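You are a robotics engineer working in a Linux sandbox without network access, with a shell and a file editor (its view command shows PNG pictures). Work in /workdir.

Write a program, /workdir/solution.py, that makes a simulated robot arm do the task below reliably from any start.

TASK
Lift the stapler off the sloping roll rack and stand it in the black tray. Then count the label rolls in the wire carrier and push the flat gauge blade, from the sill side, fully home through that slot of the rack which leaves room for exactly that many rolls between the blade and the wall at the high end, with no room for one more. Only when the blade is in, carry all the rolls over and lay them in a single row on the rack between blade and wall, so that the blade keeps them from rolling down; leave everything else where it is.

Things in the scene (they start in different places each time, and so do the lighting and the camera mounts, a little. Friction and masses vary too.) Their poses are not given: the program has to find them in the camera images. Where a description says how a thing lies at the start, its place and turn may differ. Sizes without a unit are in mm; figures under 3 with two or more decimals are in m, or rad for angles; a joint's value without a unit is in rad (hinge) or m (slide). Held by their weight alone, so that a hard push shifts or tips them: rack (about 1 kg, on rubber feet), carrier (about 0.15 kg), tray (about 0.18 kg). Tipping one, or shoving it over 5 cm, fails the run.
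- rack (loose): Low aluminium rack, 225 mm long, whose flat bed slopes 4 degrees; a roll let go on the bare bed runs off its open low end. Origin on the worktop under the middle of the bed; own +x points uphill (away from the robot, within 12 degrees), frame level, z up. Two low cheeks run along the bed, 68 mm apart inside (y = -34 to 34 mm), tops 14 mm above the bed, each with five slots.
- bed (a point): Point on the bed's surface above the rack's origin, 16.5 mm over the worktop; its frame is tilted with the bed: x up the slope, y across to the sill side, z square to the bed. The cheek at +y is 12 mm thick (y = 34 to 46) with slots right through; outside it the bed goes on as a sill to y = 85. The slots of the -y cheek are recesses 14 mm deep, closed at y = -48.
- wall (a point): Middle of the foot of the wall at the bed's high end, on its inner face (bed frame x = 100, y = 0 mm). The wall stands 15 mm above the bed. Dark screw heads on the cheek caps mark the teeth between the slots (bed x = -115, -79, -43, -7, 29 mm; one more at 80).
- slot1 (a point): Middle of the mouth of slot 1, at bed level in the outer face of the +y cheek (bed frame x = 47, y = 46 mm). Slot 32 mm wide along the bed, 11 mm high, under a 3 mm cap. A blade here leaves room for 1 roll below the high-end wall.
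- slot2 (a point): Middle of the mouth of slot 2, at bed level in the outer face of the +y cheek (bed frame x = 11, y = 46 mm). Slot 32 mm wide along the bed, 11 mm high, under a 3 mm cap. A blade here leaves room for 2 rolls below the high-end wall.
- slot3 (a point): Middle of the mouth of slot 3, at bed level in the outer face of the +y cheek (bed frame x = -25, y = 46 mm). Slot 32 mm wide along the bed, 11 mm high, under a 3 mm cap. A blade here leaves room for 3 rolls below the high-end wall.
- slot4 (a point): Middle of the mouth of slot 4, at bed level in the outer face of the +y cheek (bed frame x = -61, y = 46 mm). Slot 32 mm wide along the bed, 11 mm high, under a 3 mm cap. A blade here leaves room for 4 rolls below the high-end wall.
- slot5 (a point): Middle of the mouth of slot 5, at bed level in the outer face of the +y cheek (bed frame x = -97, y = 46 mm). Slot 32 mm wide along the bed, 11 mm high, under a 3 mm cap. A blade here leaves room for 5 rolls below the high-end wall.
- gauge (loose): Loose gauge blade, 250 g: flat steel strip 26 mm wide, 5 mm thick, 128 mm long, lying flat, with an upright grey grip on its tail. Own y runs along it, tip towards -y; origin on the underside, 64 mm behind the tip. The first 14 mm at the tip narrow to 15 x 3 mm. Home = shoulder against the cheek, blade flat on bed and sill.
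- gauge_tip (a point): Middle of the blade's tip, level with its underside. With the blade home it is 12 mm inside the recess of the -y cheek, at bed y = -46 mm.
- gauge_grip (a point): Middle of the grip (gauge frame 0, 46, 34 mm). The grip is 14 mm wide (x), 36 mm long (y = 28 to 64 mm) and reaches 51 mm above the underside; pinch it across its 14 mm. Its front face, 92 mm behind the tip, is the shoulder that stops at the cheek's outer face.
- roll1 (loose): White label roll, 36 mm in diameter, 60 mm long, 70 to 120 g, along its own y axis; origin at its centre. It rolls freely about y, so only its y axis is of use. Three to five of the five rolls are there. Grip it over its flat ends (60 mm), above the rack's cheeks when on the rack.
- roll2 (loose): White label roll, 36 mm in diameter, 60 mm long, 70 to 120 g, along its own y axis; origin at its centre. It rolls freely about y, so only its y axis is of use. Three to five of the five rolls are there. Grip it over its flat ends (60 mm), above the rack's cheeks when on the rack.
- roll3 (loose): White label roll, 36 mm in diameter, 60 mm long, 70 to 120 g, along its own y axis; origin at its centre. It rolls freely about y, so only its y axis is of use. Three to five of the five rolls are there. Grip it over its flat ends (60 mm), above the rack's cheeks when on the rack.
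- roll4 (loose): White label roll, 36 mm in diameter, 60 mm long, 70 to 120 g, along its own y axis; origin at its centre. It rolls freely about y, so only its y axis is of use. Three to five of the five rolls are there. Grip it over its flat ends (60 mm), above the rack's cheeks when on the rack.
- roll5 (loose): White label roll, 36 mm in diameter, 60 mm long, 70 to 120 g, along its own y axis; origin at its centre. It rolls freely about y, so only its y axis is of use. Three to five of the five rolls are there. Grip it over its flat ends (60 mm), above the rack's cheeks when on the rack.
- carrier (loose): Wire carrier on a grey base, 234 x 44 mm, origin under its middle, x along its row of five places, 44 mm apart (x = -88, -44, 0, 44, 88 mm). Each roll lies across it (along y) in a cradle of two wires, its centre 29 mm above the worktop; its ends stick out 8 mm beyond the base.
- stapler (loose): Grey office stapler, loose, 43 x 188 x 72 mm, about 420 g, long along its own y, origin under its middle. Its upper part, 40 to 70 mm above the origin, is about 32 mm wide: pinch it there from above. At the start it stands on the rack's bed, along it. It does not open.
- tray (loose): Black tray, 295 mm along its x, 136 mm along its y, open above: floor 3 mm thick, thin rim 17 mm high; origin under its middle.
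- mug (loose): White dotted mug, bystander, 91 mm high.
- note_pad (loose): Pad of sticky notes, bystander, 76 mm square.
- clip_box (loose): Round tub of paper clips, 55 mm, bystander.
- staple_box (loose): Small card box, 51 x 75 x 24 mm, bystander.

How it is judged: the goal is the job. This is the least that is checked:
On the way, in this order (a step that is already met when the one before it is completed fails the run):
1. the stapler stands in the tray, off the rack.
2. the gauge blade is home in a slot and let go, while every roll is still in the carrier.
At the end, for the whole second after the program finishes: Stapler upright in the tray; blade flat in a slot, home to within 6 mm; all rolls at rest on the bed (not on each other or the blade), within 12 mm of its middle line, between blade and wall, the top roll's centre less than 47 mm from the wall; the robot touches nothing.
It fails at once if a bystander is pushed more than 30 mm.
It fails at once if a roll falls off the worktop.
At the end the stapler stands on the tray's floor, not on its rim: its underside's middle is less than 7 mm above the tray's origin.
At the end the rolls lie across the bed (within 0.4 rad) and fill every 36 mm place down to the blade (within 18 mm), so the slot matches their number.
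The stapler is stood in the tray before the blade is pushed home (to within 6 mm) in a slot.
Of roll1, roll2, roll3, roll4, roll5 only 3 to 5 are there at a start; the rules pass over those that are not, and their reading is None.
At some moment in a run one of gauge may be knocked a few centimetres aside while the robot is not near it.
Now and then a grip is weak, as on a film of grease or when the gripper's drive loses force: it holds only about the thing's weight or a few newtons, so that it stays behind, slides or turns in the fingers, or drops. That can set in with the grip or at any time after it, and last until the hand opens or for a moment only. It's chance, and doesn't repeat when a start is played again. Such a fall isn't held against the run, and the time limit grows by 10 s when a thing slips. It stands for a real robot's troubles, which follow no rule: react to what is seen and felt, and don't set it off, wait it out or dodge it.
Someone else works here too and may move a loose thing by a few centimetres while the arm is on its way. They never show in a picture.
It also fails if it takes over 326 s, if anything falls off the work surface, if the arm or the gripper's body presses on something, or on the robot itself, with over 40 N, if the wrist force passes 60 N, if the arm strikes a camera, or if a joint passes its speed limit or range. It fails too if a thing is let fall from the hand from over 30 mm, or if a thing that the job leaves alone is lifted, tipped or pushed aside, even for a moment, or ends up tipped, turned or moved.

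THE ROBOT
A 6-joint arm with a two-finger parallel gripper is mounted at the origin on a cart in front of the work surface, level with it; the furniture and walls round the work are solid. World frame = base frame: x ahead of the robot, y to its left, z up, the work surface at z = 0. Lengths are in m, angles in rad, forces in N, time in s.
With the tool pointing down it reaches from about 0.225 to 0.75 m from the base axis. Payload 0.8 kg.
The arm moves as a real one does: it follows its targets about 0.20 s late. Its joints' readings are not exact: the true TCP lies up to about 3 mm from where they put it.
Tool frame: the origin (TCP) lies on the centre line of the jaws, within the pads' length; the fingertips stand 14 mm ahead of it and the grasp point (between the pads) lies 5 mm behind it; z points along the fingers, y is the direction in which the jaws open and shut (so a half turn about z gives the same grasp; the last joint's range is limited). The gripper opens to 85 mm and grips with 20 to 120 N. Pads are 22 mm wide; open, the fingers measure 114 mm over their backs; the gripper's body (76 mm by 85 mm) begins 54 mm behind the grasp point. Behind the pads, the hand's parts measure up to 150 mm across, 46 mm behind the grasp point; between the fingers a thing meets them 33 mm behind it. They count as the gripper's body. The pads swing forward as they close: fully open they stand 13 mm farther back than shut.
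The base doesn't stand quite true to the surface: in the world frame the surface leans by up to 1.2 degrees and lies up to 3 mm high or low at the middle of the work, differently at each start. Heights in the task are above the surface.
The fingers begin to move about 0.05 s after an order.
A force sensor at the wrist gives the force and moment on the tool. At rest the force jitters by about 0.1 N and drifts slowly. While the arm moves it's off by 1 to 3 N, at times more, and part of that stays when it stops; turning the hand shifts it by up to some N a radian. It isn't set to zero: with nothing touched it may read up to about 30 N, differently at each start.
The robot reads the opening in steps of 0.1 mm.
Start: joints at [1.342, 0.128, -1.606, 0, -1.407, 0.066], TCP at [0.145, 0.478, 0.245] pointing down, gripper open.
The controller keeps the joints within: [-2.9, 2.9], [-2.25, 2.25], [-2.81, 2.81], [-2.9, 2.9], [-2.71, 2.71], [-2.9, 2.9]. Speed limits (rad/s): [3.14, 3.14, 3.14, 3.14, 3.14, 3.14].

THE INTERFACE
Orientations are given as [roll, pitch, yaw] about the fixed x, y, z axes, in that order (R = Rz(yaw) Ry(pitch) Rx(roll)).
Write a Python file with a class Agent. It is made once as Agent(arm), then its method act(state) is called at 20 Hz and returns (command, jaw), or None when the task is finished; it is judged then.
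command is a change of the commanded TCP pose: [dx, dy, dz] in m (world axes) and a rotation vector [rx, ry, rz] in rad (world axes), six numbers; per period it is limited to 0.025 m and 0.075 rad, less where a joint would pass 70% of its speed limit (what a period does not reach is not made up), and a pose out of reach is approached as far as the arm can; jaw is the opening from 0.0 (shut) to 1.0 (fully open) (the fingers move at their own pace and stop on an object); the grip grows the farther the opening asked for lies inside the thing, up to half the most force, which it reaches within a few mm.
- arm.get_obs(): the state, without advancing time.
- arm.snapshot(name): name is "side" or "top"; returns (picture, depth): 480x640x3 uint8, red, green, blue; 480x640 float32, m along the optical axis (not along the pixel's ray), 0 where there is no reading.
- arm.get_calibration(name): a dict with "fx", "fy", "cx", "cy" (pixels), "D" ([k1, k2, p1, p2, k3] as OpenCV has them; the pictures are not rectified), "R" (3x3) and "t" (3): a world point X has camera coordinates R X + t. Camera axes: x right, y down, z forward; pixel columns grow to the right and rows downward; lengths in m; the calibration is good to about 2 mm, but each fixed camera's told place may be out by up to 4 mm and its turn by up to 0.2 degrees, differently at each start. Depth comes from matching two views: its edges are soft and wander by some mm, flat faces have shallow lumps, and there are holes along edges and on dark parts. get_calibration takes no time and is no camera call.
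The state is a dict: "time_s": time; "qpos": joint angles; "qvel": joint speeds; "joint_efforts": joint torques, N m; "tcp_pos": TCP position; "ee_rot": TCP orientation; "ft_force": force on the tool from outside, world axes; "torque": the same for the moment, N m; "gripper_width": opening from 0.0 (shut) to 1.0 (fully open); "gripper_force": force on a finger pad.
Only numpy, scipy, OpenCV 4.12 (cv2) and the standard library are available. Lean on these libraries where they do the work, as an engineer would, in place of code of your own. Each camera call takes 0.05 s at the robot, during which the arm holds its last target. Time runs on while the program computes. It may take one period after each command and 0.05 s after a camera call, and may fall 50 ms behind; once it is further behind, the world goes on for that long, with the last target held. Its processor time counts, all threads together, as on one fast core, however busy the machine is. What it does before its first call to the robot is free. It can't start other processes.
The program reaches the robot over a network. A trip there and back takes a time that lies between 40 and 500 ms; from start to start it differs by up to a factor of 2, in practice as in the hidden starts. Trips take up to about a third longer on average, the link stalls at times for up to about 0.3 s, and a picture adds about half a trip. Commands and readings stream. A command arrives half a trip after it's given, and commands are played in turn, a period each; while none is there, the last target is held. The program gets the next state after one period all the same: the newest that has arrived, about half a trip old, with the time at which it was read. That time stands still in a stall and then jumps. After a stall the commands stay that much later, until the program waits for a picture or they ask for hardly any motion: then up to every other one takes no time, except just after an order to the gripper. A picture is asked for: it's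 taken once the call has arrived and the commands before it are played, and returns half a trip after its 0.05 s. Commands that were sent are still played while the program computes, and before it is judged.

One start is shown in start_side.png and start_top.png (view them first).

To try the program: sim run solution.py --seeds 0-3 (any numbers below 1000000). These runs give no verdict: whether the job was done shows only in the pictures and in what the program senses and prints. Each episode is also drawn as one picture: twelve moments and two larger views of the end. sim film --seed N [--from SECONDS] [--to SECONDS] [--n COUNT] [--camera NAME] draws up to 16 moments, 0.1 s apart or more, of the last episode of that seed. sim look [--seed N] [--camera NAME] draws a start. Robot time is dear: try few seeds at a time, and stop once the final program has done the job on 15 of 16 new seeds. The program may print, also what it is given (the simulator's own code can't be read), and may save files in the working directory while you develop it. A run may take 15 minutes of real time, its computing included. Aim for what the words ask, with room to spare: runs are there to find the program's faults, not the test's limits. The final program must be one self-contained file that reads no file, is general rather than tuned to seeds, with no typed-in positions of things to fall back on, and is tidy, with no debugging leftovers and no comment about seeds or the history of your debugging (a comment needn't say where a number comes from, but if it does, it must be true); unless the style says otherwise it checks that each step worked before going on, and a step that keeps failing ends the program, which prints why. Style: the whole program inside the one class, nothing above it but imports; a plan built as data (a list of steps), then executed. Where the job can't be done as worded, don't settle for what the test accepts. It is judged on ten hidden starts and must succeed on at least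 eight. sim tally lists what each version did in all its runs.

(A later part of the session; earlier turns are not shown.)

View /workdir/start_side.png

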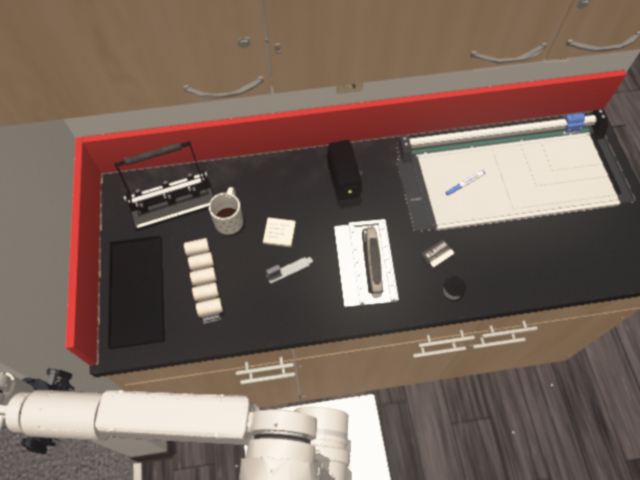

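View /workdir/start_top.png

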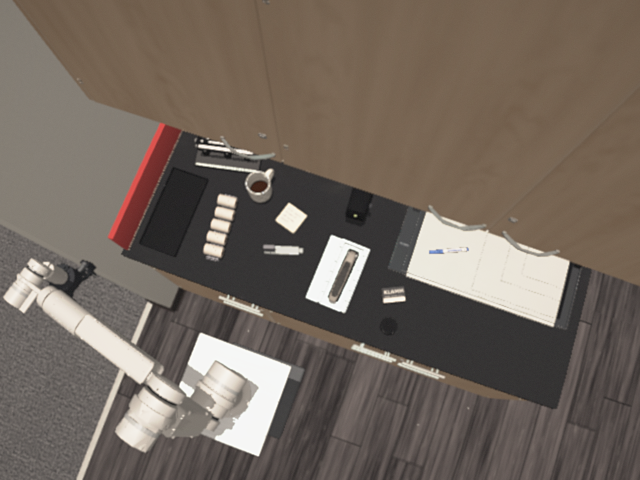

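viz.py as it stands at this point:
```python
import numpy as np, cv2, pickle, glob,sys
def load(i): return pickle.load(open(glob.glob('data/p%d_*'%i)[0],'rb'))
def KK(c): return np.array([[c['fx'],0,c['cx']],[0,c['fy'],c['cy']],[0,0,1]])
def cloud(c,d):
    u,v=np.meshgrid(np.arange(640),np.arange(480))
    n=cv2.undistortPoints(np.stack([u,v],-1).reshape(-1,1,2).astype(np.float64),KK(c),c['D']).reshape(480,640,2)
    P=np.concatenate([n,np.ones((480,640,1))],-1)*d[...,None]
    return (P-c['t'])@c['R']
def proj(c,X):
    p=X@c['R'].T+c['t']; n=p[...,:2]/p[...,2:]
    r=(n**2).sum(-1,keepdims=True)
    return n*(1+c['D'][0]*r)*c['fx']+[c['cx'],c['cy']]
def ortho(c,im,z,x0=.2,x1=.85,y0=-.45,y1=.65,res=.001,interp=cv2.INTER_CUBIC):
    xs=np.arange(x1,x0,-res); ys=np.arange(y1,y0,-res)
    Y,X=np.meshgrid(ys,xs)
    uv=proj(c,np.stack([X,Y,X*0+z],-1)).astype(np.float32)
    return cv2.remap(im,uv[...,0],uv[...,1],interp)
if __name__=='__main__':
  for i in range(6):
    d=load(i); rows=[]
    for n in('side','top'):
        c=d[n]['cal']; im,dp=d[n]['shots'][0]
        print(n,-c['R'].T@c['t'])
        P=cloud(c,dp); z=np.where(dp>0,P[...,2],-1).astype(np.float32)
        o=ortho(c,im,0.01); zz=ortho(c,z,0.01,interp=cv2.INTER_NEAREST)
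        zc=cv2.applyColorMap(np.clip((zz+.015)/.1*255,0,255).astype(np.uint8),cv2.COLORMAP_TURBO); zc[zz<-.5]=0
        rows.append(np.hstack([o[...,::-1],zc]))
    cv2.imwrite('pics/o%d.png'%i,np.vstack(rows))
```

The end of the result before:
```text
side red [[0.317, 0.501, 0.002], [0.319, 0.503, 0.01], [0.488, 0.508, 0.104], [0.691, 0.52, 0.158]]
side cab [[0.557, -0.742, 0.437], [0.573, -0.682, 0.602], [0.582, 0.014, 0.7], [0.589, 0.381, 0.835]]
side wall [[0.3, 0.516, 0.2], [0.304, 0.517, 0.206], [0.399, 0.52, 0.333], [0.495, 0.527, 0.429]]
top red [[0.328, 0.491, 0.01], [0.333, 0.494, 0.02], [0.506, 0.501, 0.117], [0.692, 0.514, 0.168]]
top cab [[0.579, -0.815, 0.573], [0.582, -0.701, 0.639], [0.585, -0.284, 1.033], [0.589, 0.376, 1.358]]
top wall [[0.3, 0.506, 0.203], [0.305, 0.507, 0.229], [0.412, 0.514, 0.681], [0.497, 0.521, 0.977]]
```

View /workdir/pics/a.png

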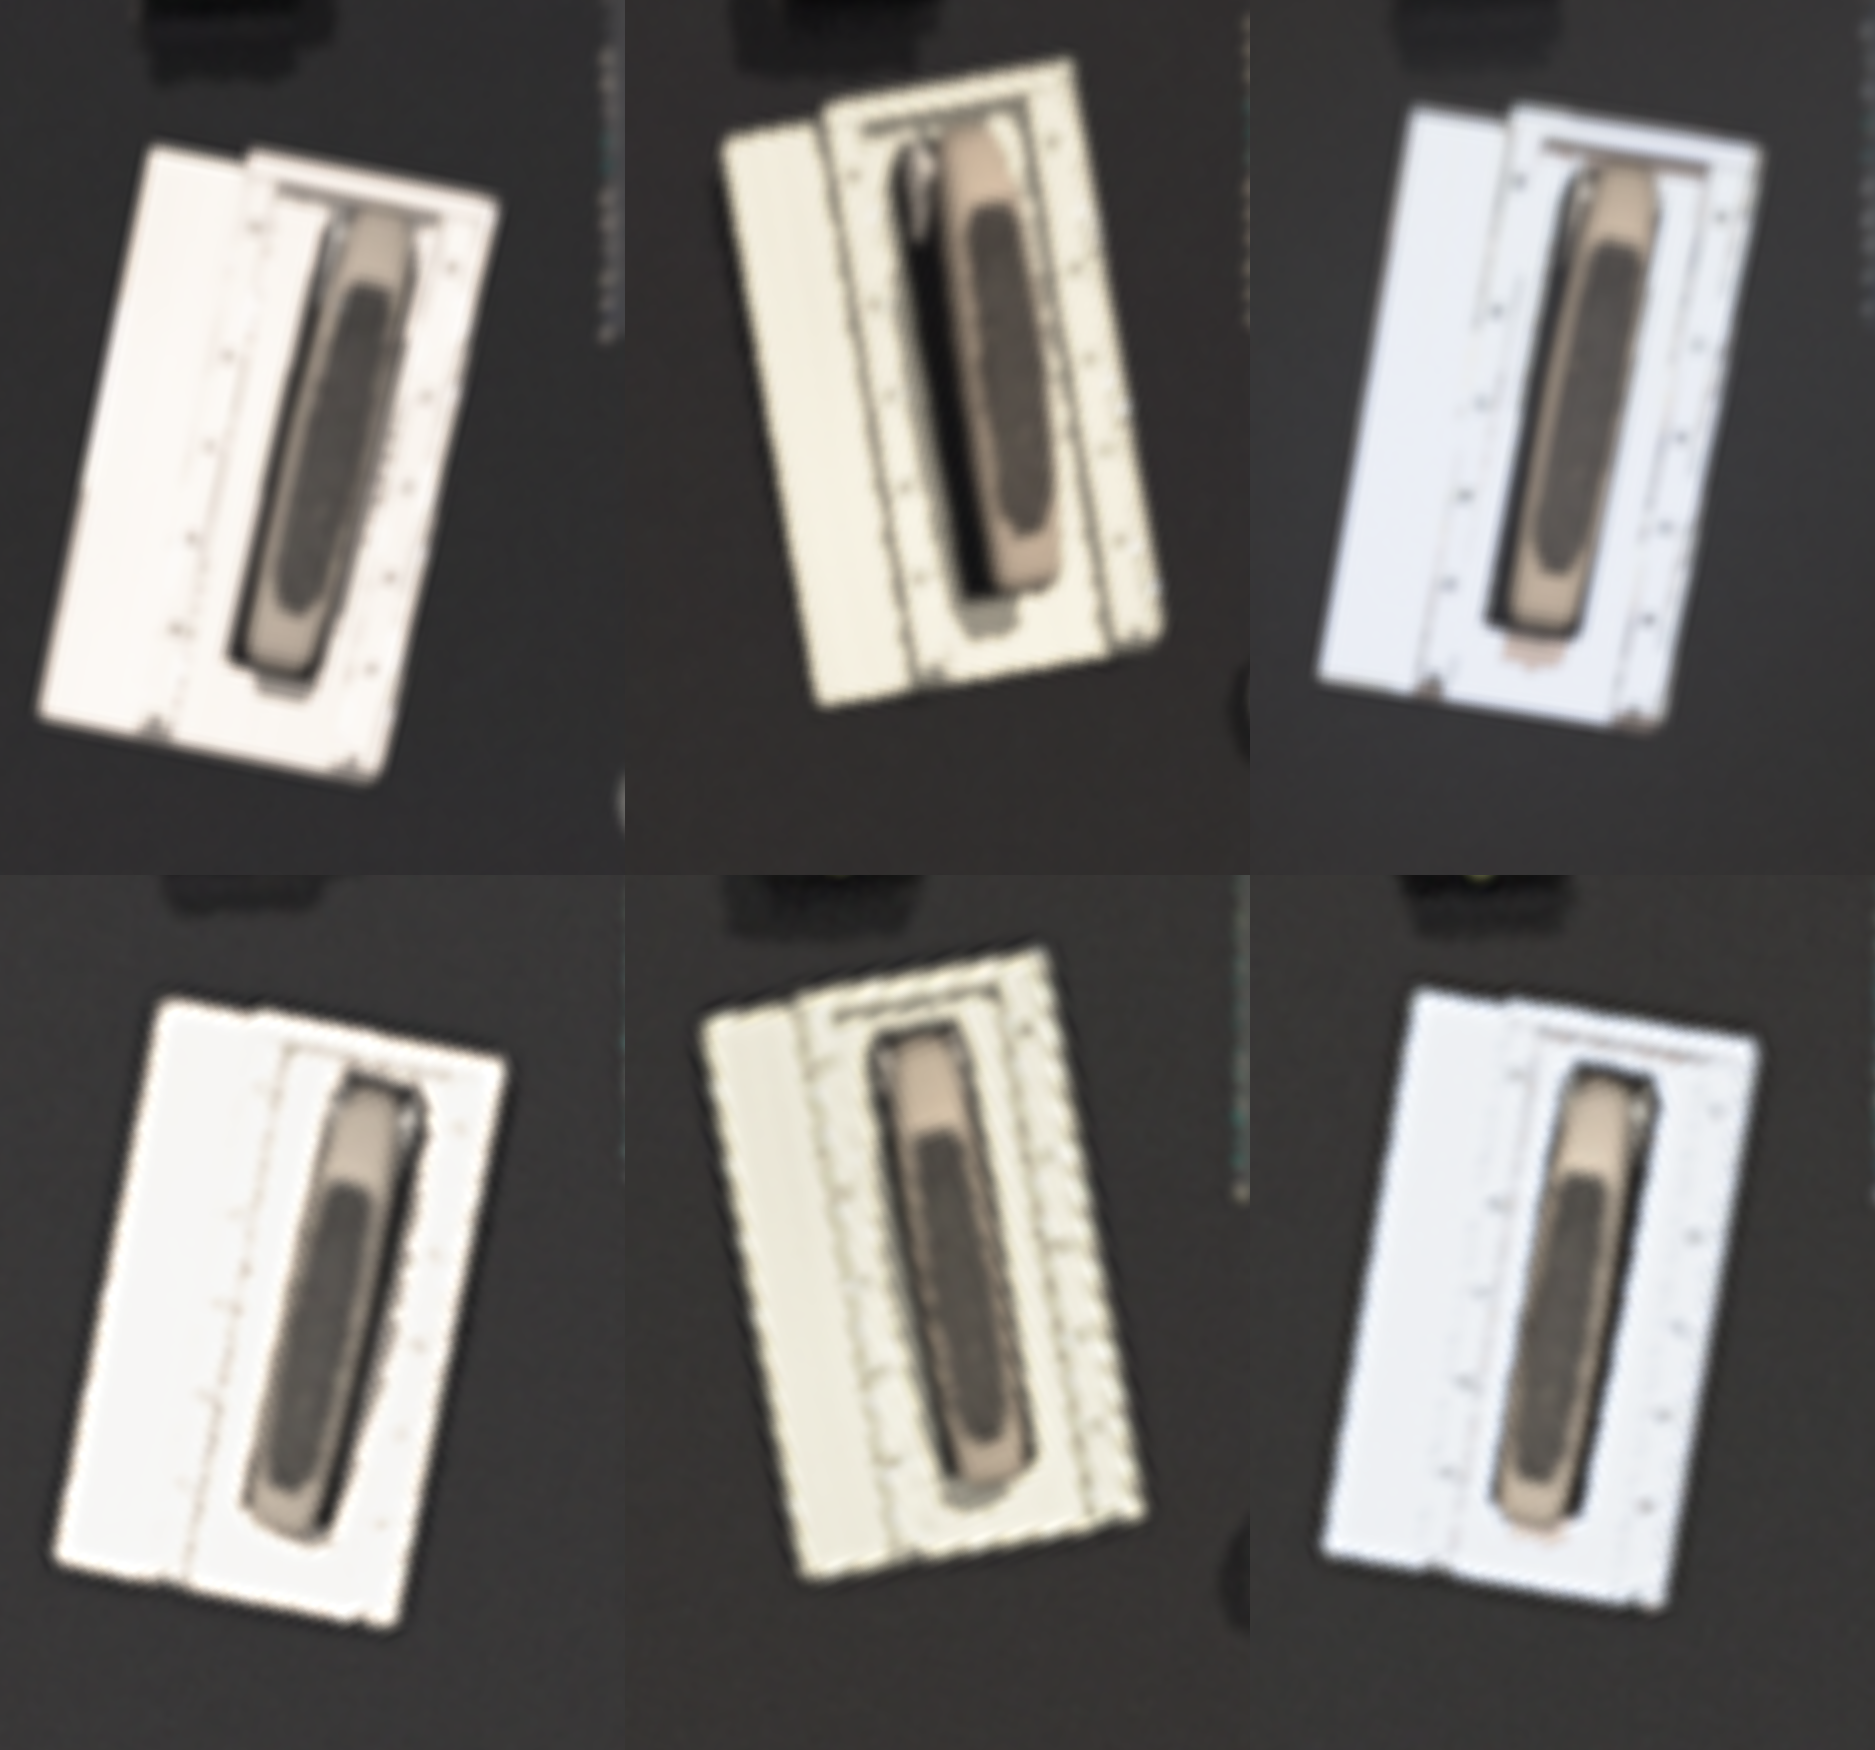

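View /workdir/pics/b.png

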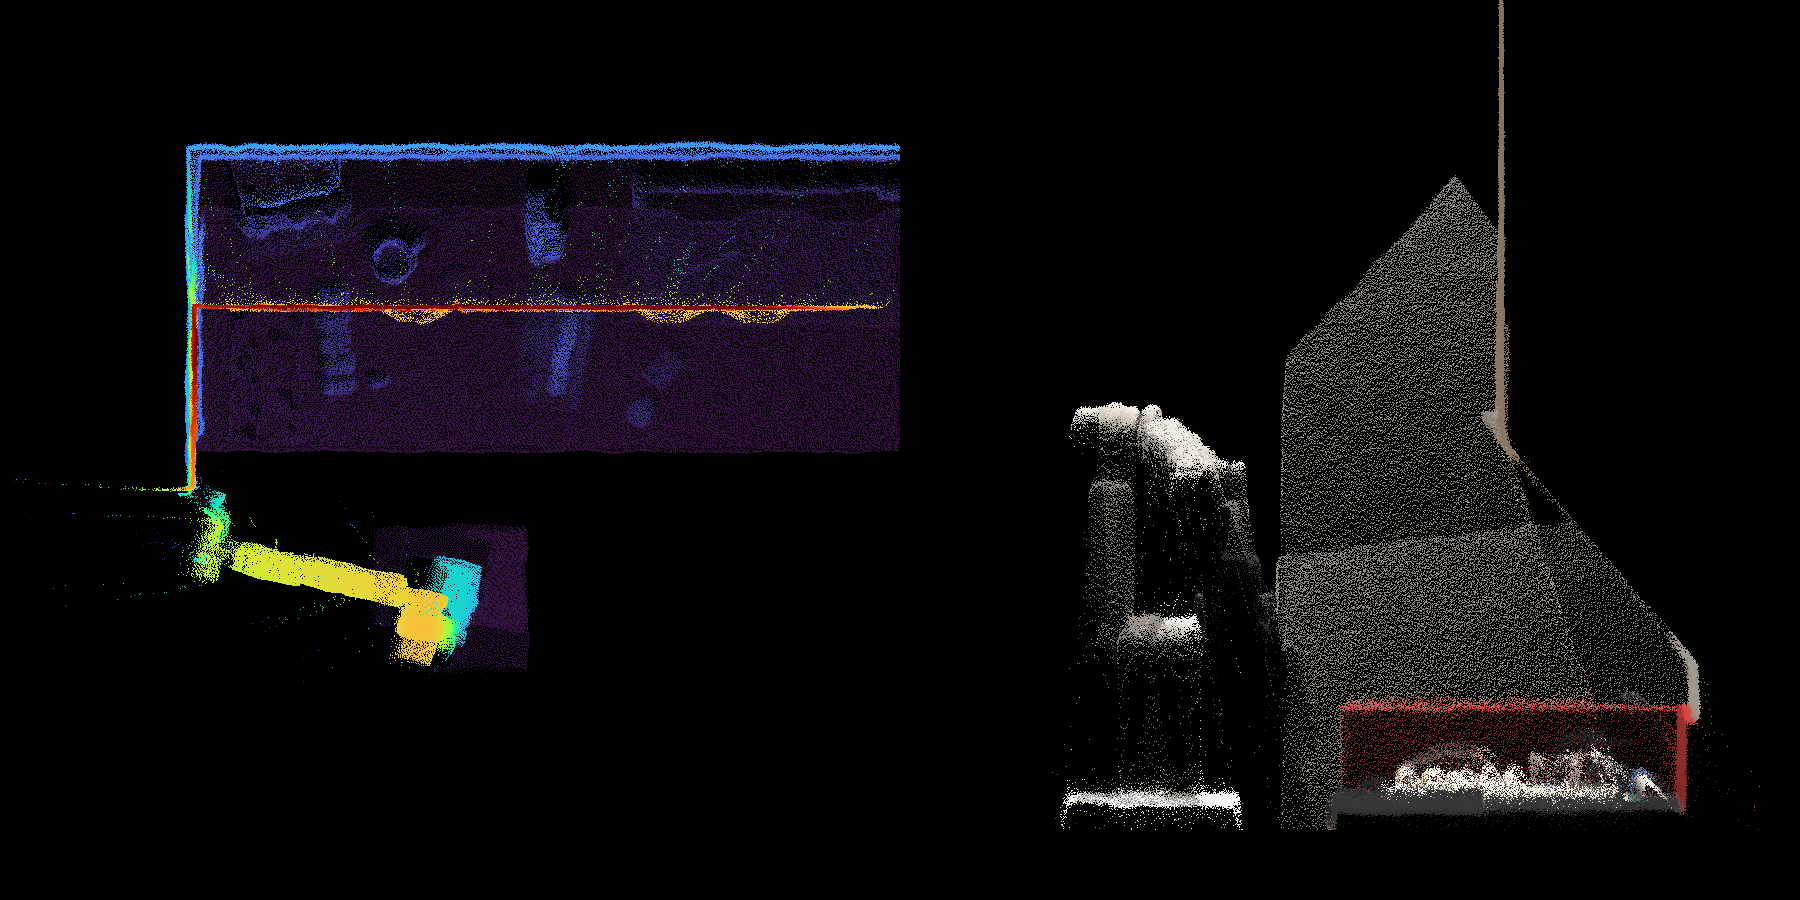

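```bash
cd /workdir; cat > probe2.py <<'E'
import numpy as np, pickle, os
from scipy.spatial.transform import Rotation as Ro
class Agent:
    def __init__(s, arm):
        s.arm=arm; s.g=None; s.log=[]; s.shots=[]; s.jaw=1.
    def act(s, st):
        s.st=st
        if s.g is None:
            s.p=st['tcp_pos'].copy(); s.R=Ro.from_euler('xyz',st['ee_rot']); s.g=s.run()
        s.log.append((dict(st),s.p.copy(),s.jaw))
        c=next(s.g,None)
        if c is None:
            pickle.dump((s.log,s.shots),open('/workdir/data/m.pkl','wb')); return None
        return c,s.jaw
    def move(s,p,yaw,v=.25):
        p=np.array(p); R=Ro.from_euler('xyz',[np.pi,0,yaw]); d=p-s.p; r=(R*s.R.inv()).as_rotvec()
        n=int(max(np.linalg.norm(d)/v,np.linalg.norm(r)/1.)*1.57/.05)+1
        for k in np.diff((1-np.cos(np.linspace(0,np.pi,n+1)))/2):
            s.p=s.p+d*k; yield np.r_[d*k,r*k]
        s.R=R
    def wait(s,n):
        for _ in range(n): yield np.zeros(6)
    def look(s):
        yield from s.wait(20)
        print(round(s.st['time_s'],2),s.p.round(4),(s.st['tcp_pos']-s.p).round(5),(Ro.from_euler('xyz',s.st['ee_rot'])*s.R.inv()).as_rotvec().round(4),s.st['ft_force'].round(2),s.st['qpos'].round(2))
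        s.shots.append({n:(s.arm.get_calibration(n),)+tuple(s.arm.snapshot(n)) for n in('side','top')})
    def run(s):
        yield from s.move([.16,.38,.22],1.276)
        for p,y in(([.46,.36,.16],0),([.5,.21,.13],0),([.5,.13,.13],0),([.44,.14,.12],1.57),([.49,-.05,.12],1.57),([.5,-.22,.15],0),([.5,-.11,.15],0),([.3,-.05,.15],0),([.36,-.02,.05],0)):
            yield from s.move(p,y); yield from s.look()
        s.jaw=0; yield from s.wait(25)
        yield from s.move([.36,-.02,.021],0,.05); yield from s.wait(20); f0=s.st['ft_force'].copy()
        for i in range(30):
            yield from s.move(s.p-[0,0,.0005],0); yield from s.wait(10)
            f=s.st['ft_force']-f0; print(s.p[2].round(4),s.st['tcp_pos'][2].round(5),f.round(2))
            if f[2]>15: break
        yield from s.move([.36,-.02,.05],0,.05); s.jaw=1;  yield from s.wait(25)
E
sim run probe2.py --seeds 0; ls pics
```

```text
seed 0: ran (38.03 s)
  peaks (forces smoothed over 0.04 s; joint_speed as a share of its limit): {'wrist_N': 15.8, 'joint_speed': 0.29}
  printed:
    3.67 [0.46 0.36 0.16] [2.e-05 1.e-05 4.e-05] [-0.0001 -0.0001  0.    ] [ 6.71  1.17 -9.15] [ 0.72  0.41 -1.46 -0.   -1.28  0.72]
    5.98 [0.5  0.21 0.13] [2.e-05 6.e-05 3.e-05] [-0.0001 -0.      0.0001] [ 6.81  1.1  -8.99] [ 0.46  0.33 -1.63 -0.   -1.18  0.46]
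    7.83 [0.5  0.13 0.13] [3.e-05 7.e-05 2.e-05] [-0.0002 -0.      0.0002] [ 7.06  1.29 -9.06] [ 0.32  0.26 -1.71 -0.   -1.17  0.32]
    11.63 [0.44 0.14 0.12] [ 5.e-05 -4.e-05  3.e-05] [-0.0001 -0.0002  0.0001] [ 1.1   5.32 -9.1 ] [ 0.38  0.13 -1.89 -0.   -1.12 -1.19]
    14.19 [ 0.49 -0.05  0.12] [3.e-05 4.e-05 3.e-05] [ 0.     -0.0001  0.0001] [ 1.16  5.54 -8.91] [-0.03  0.21 -1.8   0.   -1.13 -1.6 ]
    18.0 [ 0.5  -0.22  0.15] [6.e-05 5.e-05 3.e-05] [-0.     -0.0001 -0.    ] [ 6.68  0.98 -9.17] [-0.35  0.32 -1.6   0.   -1.23 -0.35]
    19.99 [ 0.5  -0.11  0.15] [ 3.e-05 -8.e-05  2.e-05] [-0.0002 -0.     -0.0001] [ 6.99  1.07 -8.85] [-0.15  0.23 -1.71 -0.   -1.21 -0.15]
    22.65 [ 0.3  -0.05  0.15] [ 6.e-05 -2.e-05  2.e-05] [-0.0002 -0.     -0.    ] [ 6.82  1.06 -8.93] [-0.06 -0.37 -2.27 -0.   -1.24 -0.06]
    24.77 [ 0.36 -0.02  0.05] [ 3.e-05 -2.e-05  6.e-05] [-0.0001 -0.0001 -0.    ] [ 6.63  0.96 -8.81] [ 0.04 -0.03 -2.23 -0.   -0.93  0.04]
    0.0205 0.02054 [0.28 0.19 0.23]
    0.02 0.02002 [0.29 0.08 0.33]
    0.0195 0.01953 [ 0.25  0.26 -0.06]
    0.019 0.01902 [0.39 0.14 0.2 ]
    0.0185 0.01852 [0.26 0.04 0.45]
    0.018 0.01802 [0.43 0.02 0.3 ]
    0.0175 0.01753 [0.44 0.05 0.2 ]
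    0.017 0.01703 [ 0.34 -0.11  0.2 ]
    0.0165 0.01655 [0.03 0.02 0.82]
    0.016 0.01647 [-1.8   0.76  8.4 ]
    0.0155 0.01643 [-3.5   0.69 15.62]
seed 0 drawn, picture: /workdir/pics/film_7_0.png
1 run
a.png
b.png
film_7_0.png
o0.png
o1.png
o2.png
o3.png
o4.png
o5.png
```

```bash
cd /workdir; cat > v4.py <<'E'
from viz import *
log,shots=pickle.load(open('data/m.pkl','rb'))
t=[]
for s in shots[:8]:
    t.append(np.hstack([ortho(s[n][0],s[n][1],.02,x0=.25,x1=.7,y0=-.4,y1=.5,res=.0018)[...,::-1] for n in('side','top')]))
cv2.imwrite('pics/a.png',np.vstack([np.hstack(t[k:k+2]) for k in(0,2,4,6)]))
for st,p,j in log[10:70:2]: print(round(st['time_s'],3),p.round(4),st['tcp_pos'].round(4),st['ft_force'].round(1),st['torque'].round(2))
k=[i for i,l in enumerate(log) if l[2]==0][0]
for st,p,j in log[k:k+25]: print(round(st['time_s'],3),st['gripper_width'],st['gripper_force'])
for st,p,j in log[-75:-25]: print(round(st['time_s'],3),p.round(4),st['tcp_pos'].round(4),st['ft_force'].round(1),st['torque'].round(2))
E
python3 v4.py
```

View /workdir/pics/a.png

View /workdir/pics/film_7_0.png

```text
0.467 [0.1581 0.3924 0.2232] [0.1499 0.4468 0.2376] [ 2.9  5.5 -9. ] [ 0.14 -0.17 -0.07]
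0.567 [0.1598 0.3814 0.2204] [0.1527 0.4292 0.2333] [  2.9   7.2 -11. ] [ 0.16 -0.16 -0.06]
0.667 [0.1604 0.38   0.2199] [0.1556 0.4096 0.2284] [ 2.6  5.8 -8.3] [ 0.12 -0.18 -0.07]
0.767 [0.1639 0.3797 0.2192] [0.1579 0.3937 0.2244] [ 0.9  4.3 -7.5] [ 0.09 -0.17 -0.05]
0.875 [0.1709 0.3793 0.2178] [0.1595 0.3847 0.222 ] [ 2.5  4.7 -9.5] [ 0.11 -0.15 -0.06]
0.975 [0.1811 0.3786 0.2158] [0.1619 0.3819 0.2207] [ 1.8  5.2 -9.4] [ 0.14 -0.16 -0.06]
1.067 [0.1943 0.3777 0.2131] [0.1661 0.3807 0.2196] [ 2.3  6.6 -8.8] [ 0.13 -0.16 -0.06]
1.175 [0.2102 0.3767 0.21  ] [0.1742 0.3791 0.217 ] [ 2.8  4.5 -8.9] [ 0.13 -0.15 -0.05]
1.275 [0.2285 0.3754 0.2063] [0.1852 0.3784 0.2147] [ 2.1  5.2 -8.9] [ 0.13 -0.16 -0.07]
1.375 [0.2486 0.3741 0.2023] [0.199  0.3776 0.2121] [  3.1   7.1 -10.4] [ 0.11 -0.17 -0.05]
1.475 [0.2703 0.3726 0.1979] [0.2153 0.3766 0.2088] [ 3.8  5.5 -8.4] [ 0.1  -0.16 -0.08]
1.567 [0.2928 0.3711 0.1934] [0.2321 0.3755 0.2055] [ 2.9  5.1 -8.8] [ 0.1  -0.18 -0.05]
1.667 [0.3157 0.3696 0.1889] [0.2523 0.3742 0.2015] [ 5.5  3.5 -8.6] [ 0.09 -0.18 -0.06]
1.767 [0.3386 0.3681 0.1843] [0.2737 0.3728 0.1972] [  4.2   7.1 -10.1] [ 0.07 -0.21 -0.06]
1.867 [0.3607 0.3666 0.1799] [0.2961 0.3714 0.1927] [ 6.2  3.6 -8.8] [ 0.06 -0.21 -0.07]
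1.975 [0.3817 0.3652 0.1757] [0.3207 0.3697 0.1878] [ 5.5  2.3 -8.9] [ 0.05 -0.22 -0.07]
2.067 [0.4009 0.3639 0.1718] [0.3413 0.3682 0.1837] [ 6.4  2.4 -9.5] [ 0.03 -0.23 -0.07]
2.167 [0.4181 0.3628 0.1684] [0.3631 0.3666 0.1793] [ 5.3  3.  -9.8] [ 0.   -0.21 -0.06]
2.275 [0.4327 0.3618 0.1655] [0.3853 0.365  0.1747] [ 8.   3.4 -8.1] [ 0.01 -0.22 -0.04]
2.367 [0.4444 0.361  0.1631] [0.4025 0.3638 0.1712] [ 5.8  2.4 -9.6] [-0.01 -0.22 -0.06]
2.475 [0.453  0.3605 0.1614] [0.4206 0.3625 0.1675] [ 5.9  2.5 -9.1] [-0.01 -0.23 -0.06]
2.567 [0.4582 0.3601 0.1604] [0.4337 0.3617 0.1648] [ 7.   1.2 -8.3] [-0.04 -0.23 -0.07]
2.675 [0.46 0.36 0.16] [0.4457 0.3607 0.1623] [ 7.4  1.7 -9.5] [-0.04 -0.22 -0.06]
2.775 [0.46 0.36 0.16] [0.4533 0.3601 0.1608] [  7.8   1.8 -10.4] [-0.05 -0.24 -0.06]
2.867 [0.46 0.36 0.16] [0.4572 0.3599 0.1602] [ 7.   0.5 -8.8] [-0.05 -0.23 -0.06]
2.975 [0.46 0.36 0.16] [0.459  0.36   0.1601] [ 7.   1.  -8.9] [-0.04 -0.21 -0.05]
3.067 [0.46 0.36 0.16] [0.4595 0.3601 0.1602] [ 7.   1.3 -9. ] [-0.05 -0.21 -0.07]
3.175 [0.46 0.36 0.16] [0.4597 0.3602 0.1602] [ 6.9  1.  -9.3] [-0.05 -0.2  -0.06]
3.267 [0.46 0.36 0.16] [0.4598 0.3602 0.1602] [ 7.1  1.1 -9. ] [-0.05 -0.22 -0.06]
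3.375 [0.46 0.36 0.16] [0.4599 0.3601 0.1601] [ 6.8  0.9 -9.1] [-0.03 -0.22 -0.07]
25.108 1.0002576112412178 0.0
25.15 1.0002576112412178 0.0
25.2 0.9598594847775174 0.0
25.25 0.8839110070257611 0.0
25.3 0.8031147540983605 0.0
25.35 0.7207025761124122 0.0
25.408 0.6188992974238875 0.0
25.45 0.5445667447306791 0.0
25.508 0.43791569086651055 0.0
25.558 0.345807962529274 0.0
25.6 0.2682435597189695 0.0
25.65 0.17451990632318498 0.0
25.708 0.0694847775175644 0.0
25.75 0.008079625292740046 0.0
25.8 0.0 0.0
25.858 0.0 0.0
25.9 0.0 0.0
25.958 0.0 0.0
26.0 0.0 0.0
26.05 0.0 0.0
26.108 0.0 0.0
26.15 0.0 0.0
26.208 0.0 0.0
26.25 0.0 0.0
26.308 0.0 0.0
32.958 [ 0.36   -0.02    0.0165] [ 0.3601 -0.02    0.0167] [ 6.9  0.9 -9.1] [-0.06 -0.22 -0.05]
33.0 [ 0.36   -0.02    0.0165] [ 0.3601 -0.02    0.0167] [ 6.6  0.9 -8.6] [-0.05 -0.2  -0.05]
33.042 [ 0.36   -0.02    0.0165] [ 0.36   -0.02    0.0166] [ 6.8  1.  -8.9] [-0.05 -0.19 -0.05]
33.1 [ 0.36   -0.02    0.0165] [ 0.36   -0.02    0.0166] [ 6.7  1.2 -8.2] [-0.03 -0.19 -0.06]
33.158 [ 0.36   -0.02    0.0165] [ 0.36   -0.02    0.0165] [ 6.7  1.2 -8.3] [-0.04 -0.19 -0.06]
33.2 [ 0.36   -0.02    0.0165] [ 0.36   -0.02    0.0165] [ 6.6  1.  -8.2] [-0.05 -0.18 -0.05]
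33.25 [ 0.36  -0.02   0.016] [ 0.36   -0.02    0.0165] [ 6.7  1.2 -8.2] [-0.02 -0.18 -0.07]
33.308 [ 0.36  -0.02   0.016] [ 0.36   -0.02    0.0165] [ 6.7  1.2 -8.3] [-0.04 -0.19 -0.05]
33.35 [ 0.36  -0.02   0.016] [ 0.36   -0.02    0.0166] [ 6.8  1.1 -8.3] [-0.02 -0.19 -0.07]
33.408 [ 0.36  -0.02   0.016] [ 0.36   -0.02    0.0165] [ 6.1  1.3 -5.9] [ 0.03 -0.07 -0.05]
33.45 [ 0.36  -0.02   0.016] [ 0.36   -0.02    0.0165] [ 5.6  1.8 -3.3] [ 0.09  0.02 -0.06]
33.5 [ 0.36  -0.02   0.016] [ 0.36   -0.02    0.0165] [ 5.3  1.8 -1.8] [ 0.12  0.08 -0.06]
33.558 [ 0.36  -0.02   0.016] [ 0.36   -0.02    0.0165] [ 5.1  1.7 -1.3] [ 0.12  0.12 -0.04]
33.6 [ 0.36  -0.02   0.016] [ 0.36   -0.02    0.0165] [ 5.   1.7 -1.1] [ 0.14  0.17 -0.05]
33.658 [ 0.36  -0.02   0.016] [ 0.36   -0.02    0.0165] [ 4.7  1.8 -0.9] [ 0.14  0.17 -0.06]
33.7 [ 0.36  -0.02   0.016] [ 0.36   -0.02    0.0165] [ 4.8  1.9 -0.7] [ 0.13  0.17 -0.06]
33.75 [ 0.36  -0.02   0.016] [ 0.36   -0.02    0.0165] [ 4.8  1.8 -0.7] [ 0.13  0.19 -0.04]
33.8 [ 0.36   -0.02    0.0155] [ 0.36   -0.02    0.0165] [ 4.8  1.9 -0.7] [ 0.11  0.17 -0.05]
33.858 [ 0.36   -0.02    0.0155] [ 0.36   -0.02    0.0165] [ 4.6  1.8 -0.6] [ 0.14  0.18 -0.05]
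33.9 [ 0.36   -0.02    0.0155] [ 0.36   -0.02    0.0165] [ 4.7  1.8 -0.5] [ 0.14  0.2  -0.06]
33.95 [ 0.36   -0.02    0.0155] [ 0.36   -0.02    0.0165] [4.1 2.  2. ] [ 0.17  0.28 -0.06]
34.0 [ 0.36   -0.02    0.0155] [ 0.36   -0.02    0.0164] [4.  1.9 4.4] [ 0.18  0.33 -0.04]
34.05 [ 0.36   -0.02    0.0155] [ 0.36   -0.02    0.0164] [3.4 1.7 5.3] [ 0.13  0.43 -0.07]
34.108 [ 0.36   -0.02    0.0155] [ 0.36   -0.02    0.0164] [3.2 1.9 5.9] [ 0.13  0.45 -0.05]
34.15 [ 0.36   -0.02    0.0155] [ 0.36   -0.02    0.0164] [3.5 1.8 6.1] [ 0.13  0.46 -0.05]
34.208 [ 0.36   -0.02    0.0155] [ 0.36   -0.02    0.0164] [3.1 1.8 6.5] [ 0.12  0.49 -0.07]
34.25 [ 0.36   -0.02    0.0155] [ 0.36   -0.02    0.0164] [3.  1.7 6.6] [ 0.12  0.51 -0.05]
34.3 [ 0.36   -0.02    0.0155] [ 0.36   -0.02    0.0164] [3.1 1.7 6.6] [ 0.14  0.51 -0.06]
34.35 [ 0.36   -0.02    0.0157] [ 0.36   -0.02    0.0164] [3.2 1.7 6.6] [ 0.12  0.51 -0.05]
34.408 [ 0.36   -0.02    0.0162] [ 0.36   -0.02    0.0164] [3.1 1.9 6.6] [ 0.13  0.5  -0.06]
34.45 [ 0.36   -0.02    0.0171] [ 0.36   -0.02    0.0164] [3.  1.7 6.6] [ 0.13  0.51 -0.05]
34.508 [ 0.36   -0.02    0.0182] [ 0.36   -0.02    0.0164] [3.1 1.6 6.6] [ 0.14  0.49 -0.06]
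34.55 [ 0.36   -0.02    0.0197] [ 0.36   -0.02    0.0164] [2.8 1.7 6.2] [ 0.11  0.55 -0.06]
34.6 [ 0.36   -0.02    0.0215] [ 0.36   -0.02    0.0164] [3.  1.6 5.3] [ 0.13  0.52 -0.06]
34.65 [ 0.36   -0.02    0.0234] [ 0.36   -0.02    0.0165] [ 5.4  1.  -4.6] [-0.04  0.04 -0.05]
34.7 [ 0.36   -0.02    0.0256] [ 0.3601 -0.02    0.0168] [ 6.9  1.  -8.7] [-0.05 -0.23 -0.06]
34.75 [ 0.36   -0.02    0.0279] [ 0.3597 -0.02    0.0175] [ 7.1  1.2 -8.4] [-0.04 -0.24 -0.06]
34.8 [ 0.36   -0.02    0.0303] [ 0.3591 -0.02    0.0186] [ 6.6  1.5 -9.4] [-0.06 -0.18 -0.07]
34.85 [ 0.36   -0.02    0.0327] [ 0.3588 -0.0201  0.0201] [ 6.7  2.1 -9.1] [-0.04 -0.18 -0.06]
34.908 [ 0.36   -0.02    0.0352] [ 0.359  -0.0201  0.0225] [ 6.   1.7 -9.1] [-0.06 -0.22 -0.06]
34.958 [ 0.36   -0.02    0.0376] [ 0.3593 -0.02    0.0249] [ 6.6  0.6 -9.2] [-0.04 -0.21 -0.05]
35.0 [ 0.36   -0.02    0.0399] [ 0.3596 -0.02    0.0269] [ 6.6  0.5 -9.8] [-0.05 -0.21 -0.06]
35.05 [ 0.36   -0.02    0.0421] [ 0.3598 -0.02    0.0293] [ 7.   0.8 -9.5] [-0.03 -0.22 -0.06]
35.1 [ 0.36  -0.02   0.044] [ 0.3599 -0.02    0.0318] [ 7.7  0.5 -8.8] [-0.06 -0.21 -0.06]
35.158 [ 0.36   -0.02    0.0458] [ 0.36   -0.02    0.0346] [ 7.6  0.3 -9.2] [-0.05 -0.21 -0.06]
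35.2 [ 0.36   -0.02    0.0473] [ 0.36   -0.02    0.0366] [ 6.6  1.5 -8.6] [-0.04 -0.21 -0.06]
35.25 [ 0.36   -0.02    0.0484] [ 0.3601 -0.02    0.0389] [ 6.4  0.4 -8.1] [-0.05 -0.21 -0.07]
35.308 [ 0.36   -0.02    0.0493] [ 0.3601 -0.02    0.0414] [ 5.8  1.1 -7.6] [-0.04 -0.21 -0.06]
35.35 [ 0.36   -0.02    0.0498] [ 0.3601 -0.02    0.043 ] [ 7.1  0.8 -7.9] [-0.04 -0.21 -0.06]
35.408 [ 0.36 -0.02  0.05] [ 0.3601 -0.02    0.045 ] [ 6.6  1.1 -9.4] [-0.05 -0.2  -0.06]
```

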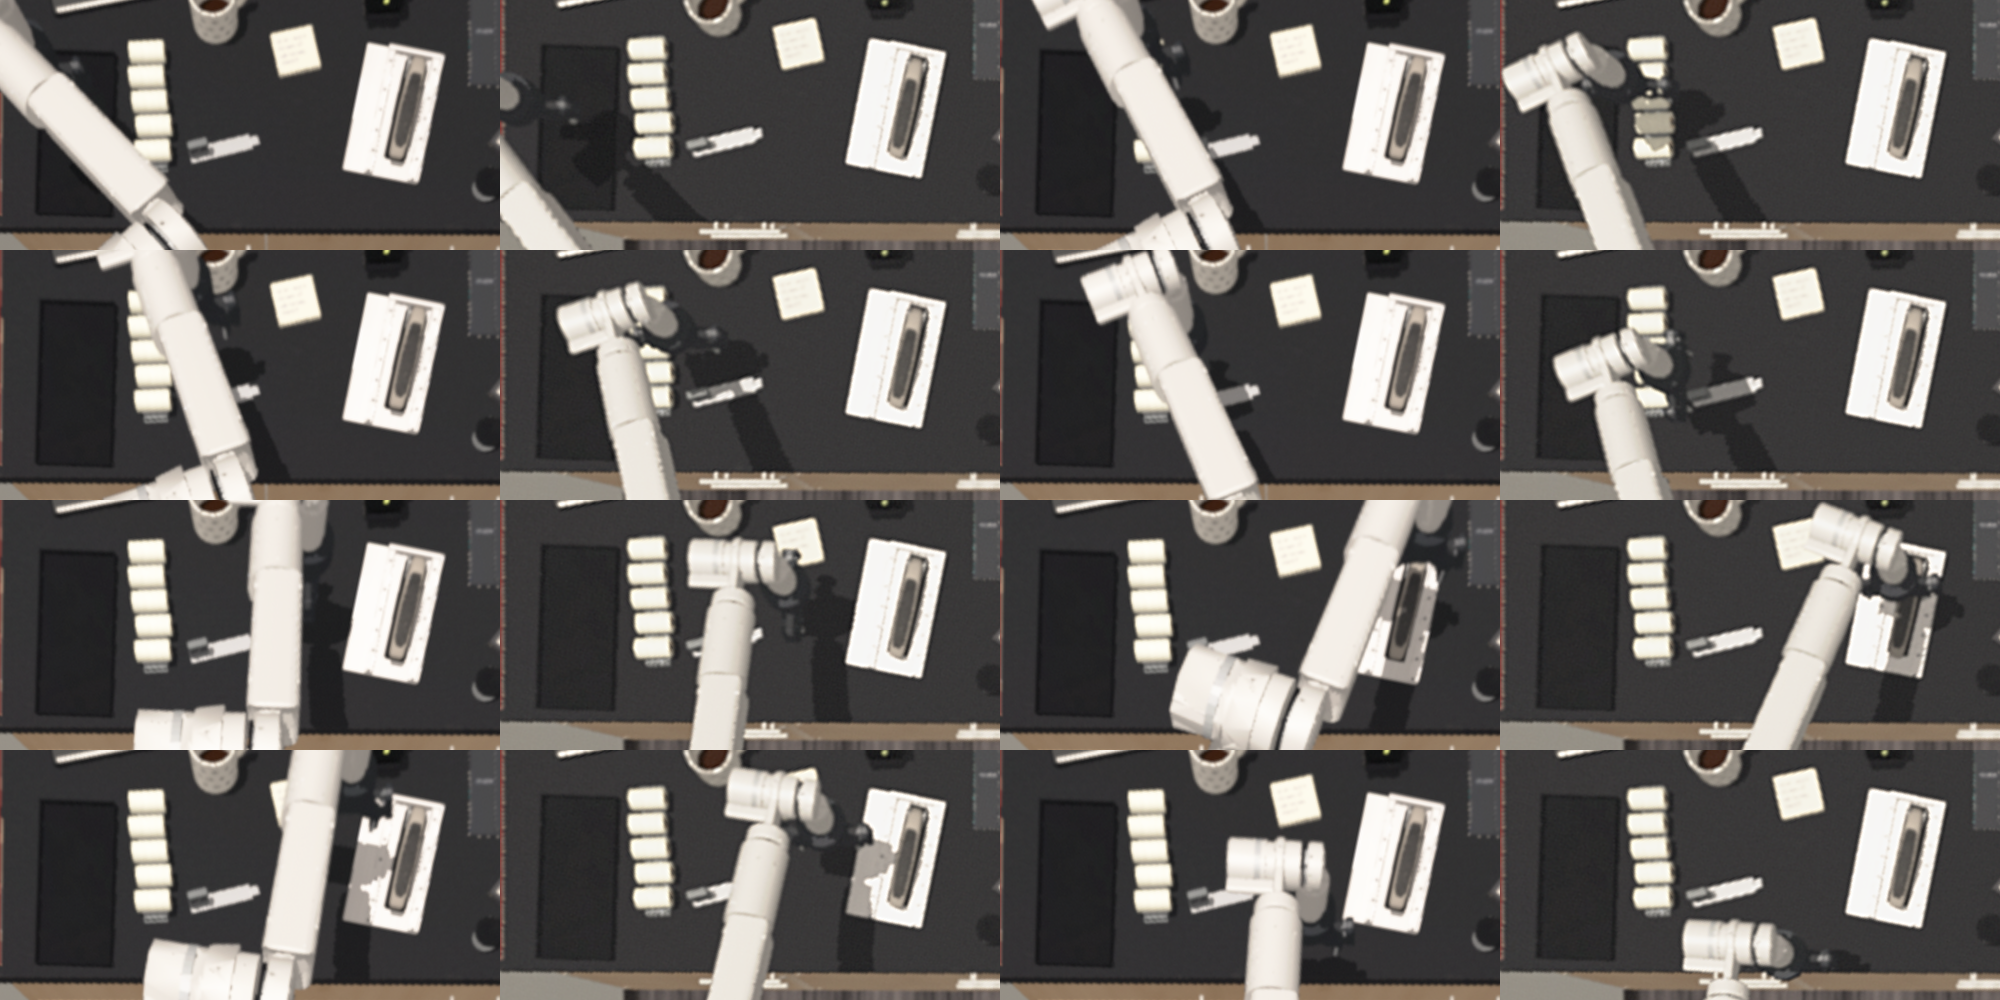

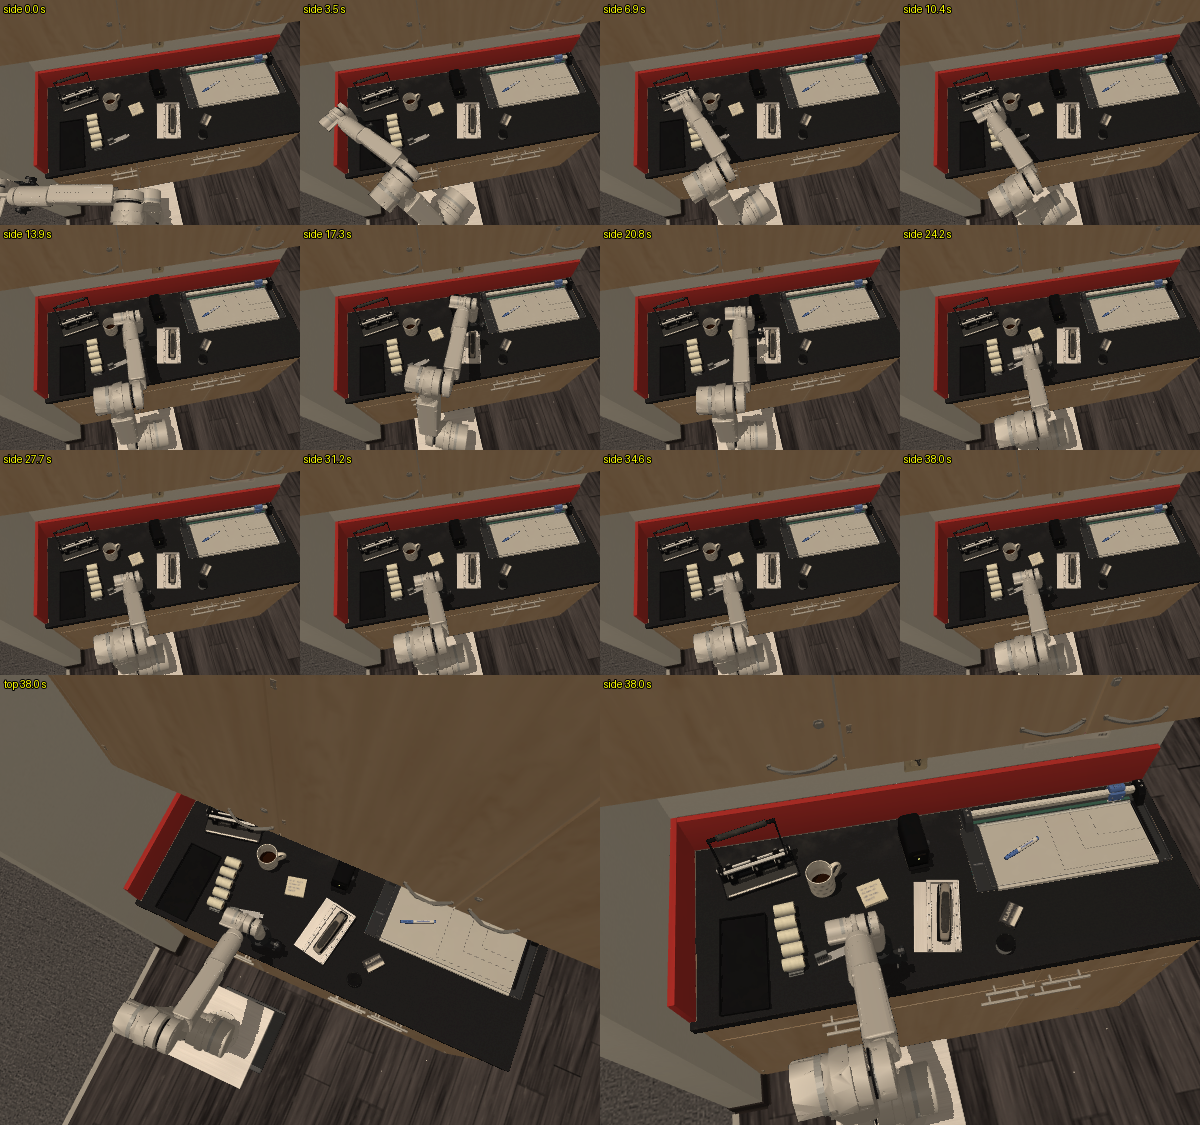

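```bash
cd /workdir; cat > v5.py <<'E'
from viz import *
log,shots=pickle.load(open('data/m.pkl','rb'))
T=[([.46,.36,.16],.72),([.5,.21,.13],.46),([.5,.13,.13],.32),([.44,.14,.12],.38),([.49,-.05,.12],-.03),([.5,-.22,.15],-.35),([.5,-.11,.15],-.15)]
out=np.zeros((700,1400,3),np.uint8)
for s,(p,q) in list(zip(shots,T))[2:]:
  for n in('side','top'):
    c,im,dp=s[n]; P=cloud(c,dp); k=(dp>0)&(P[...,2]>.2)&(P[...,2]<.56)&(P[...,0]<.57)&(P[...,1]<.45)&(im.min(-1)>120)
    k=cv2.erode(k.astype(np.uint8),np.ones((3,3)))>0
    Q=P[k]-p; a=Q[:,0]*np.cos(q)+Q[:,1]*np.sin(q); b=-Q[:,0]*np.sin(q)+Q[:,1]*np.cos(q)
    m=(abs(a)<.17)&(abs(b)<.17)
    col=cv2.applyColorMap(np.clip(Q[m,2]*600,0,255).astype(np.uint8)[:,None],cv2.COLORMAP_TURBO)[:,0]
    out[(350-a[m]*2000).astype(int),(350-b[m]*2000).astype(int)]=col
    out[np.clip(699-Q[m,2]*1600,0,699).astype(int),(1050-b[m]*2000).astype(int)]=col
for k in range(0,700,100): out[k+50,:700:4]=255; out[::4,k+50]=255
cv2.imwrite('pics/b.png',out)
E
python3 v5.py
```

View /workdir/pics/b.png

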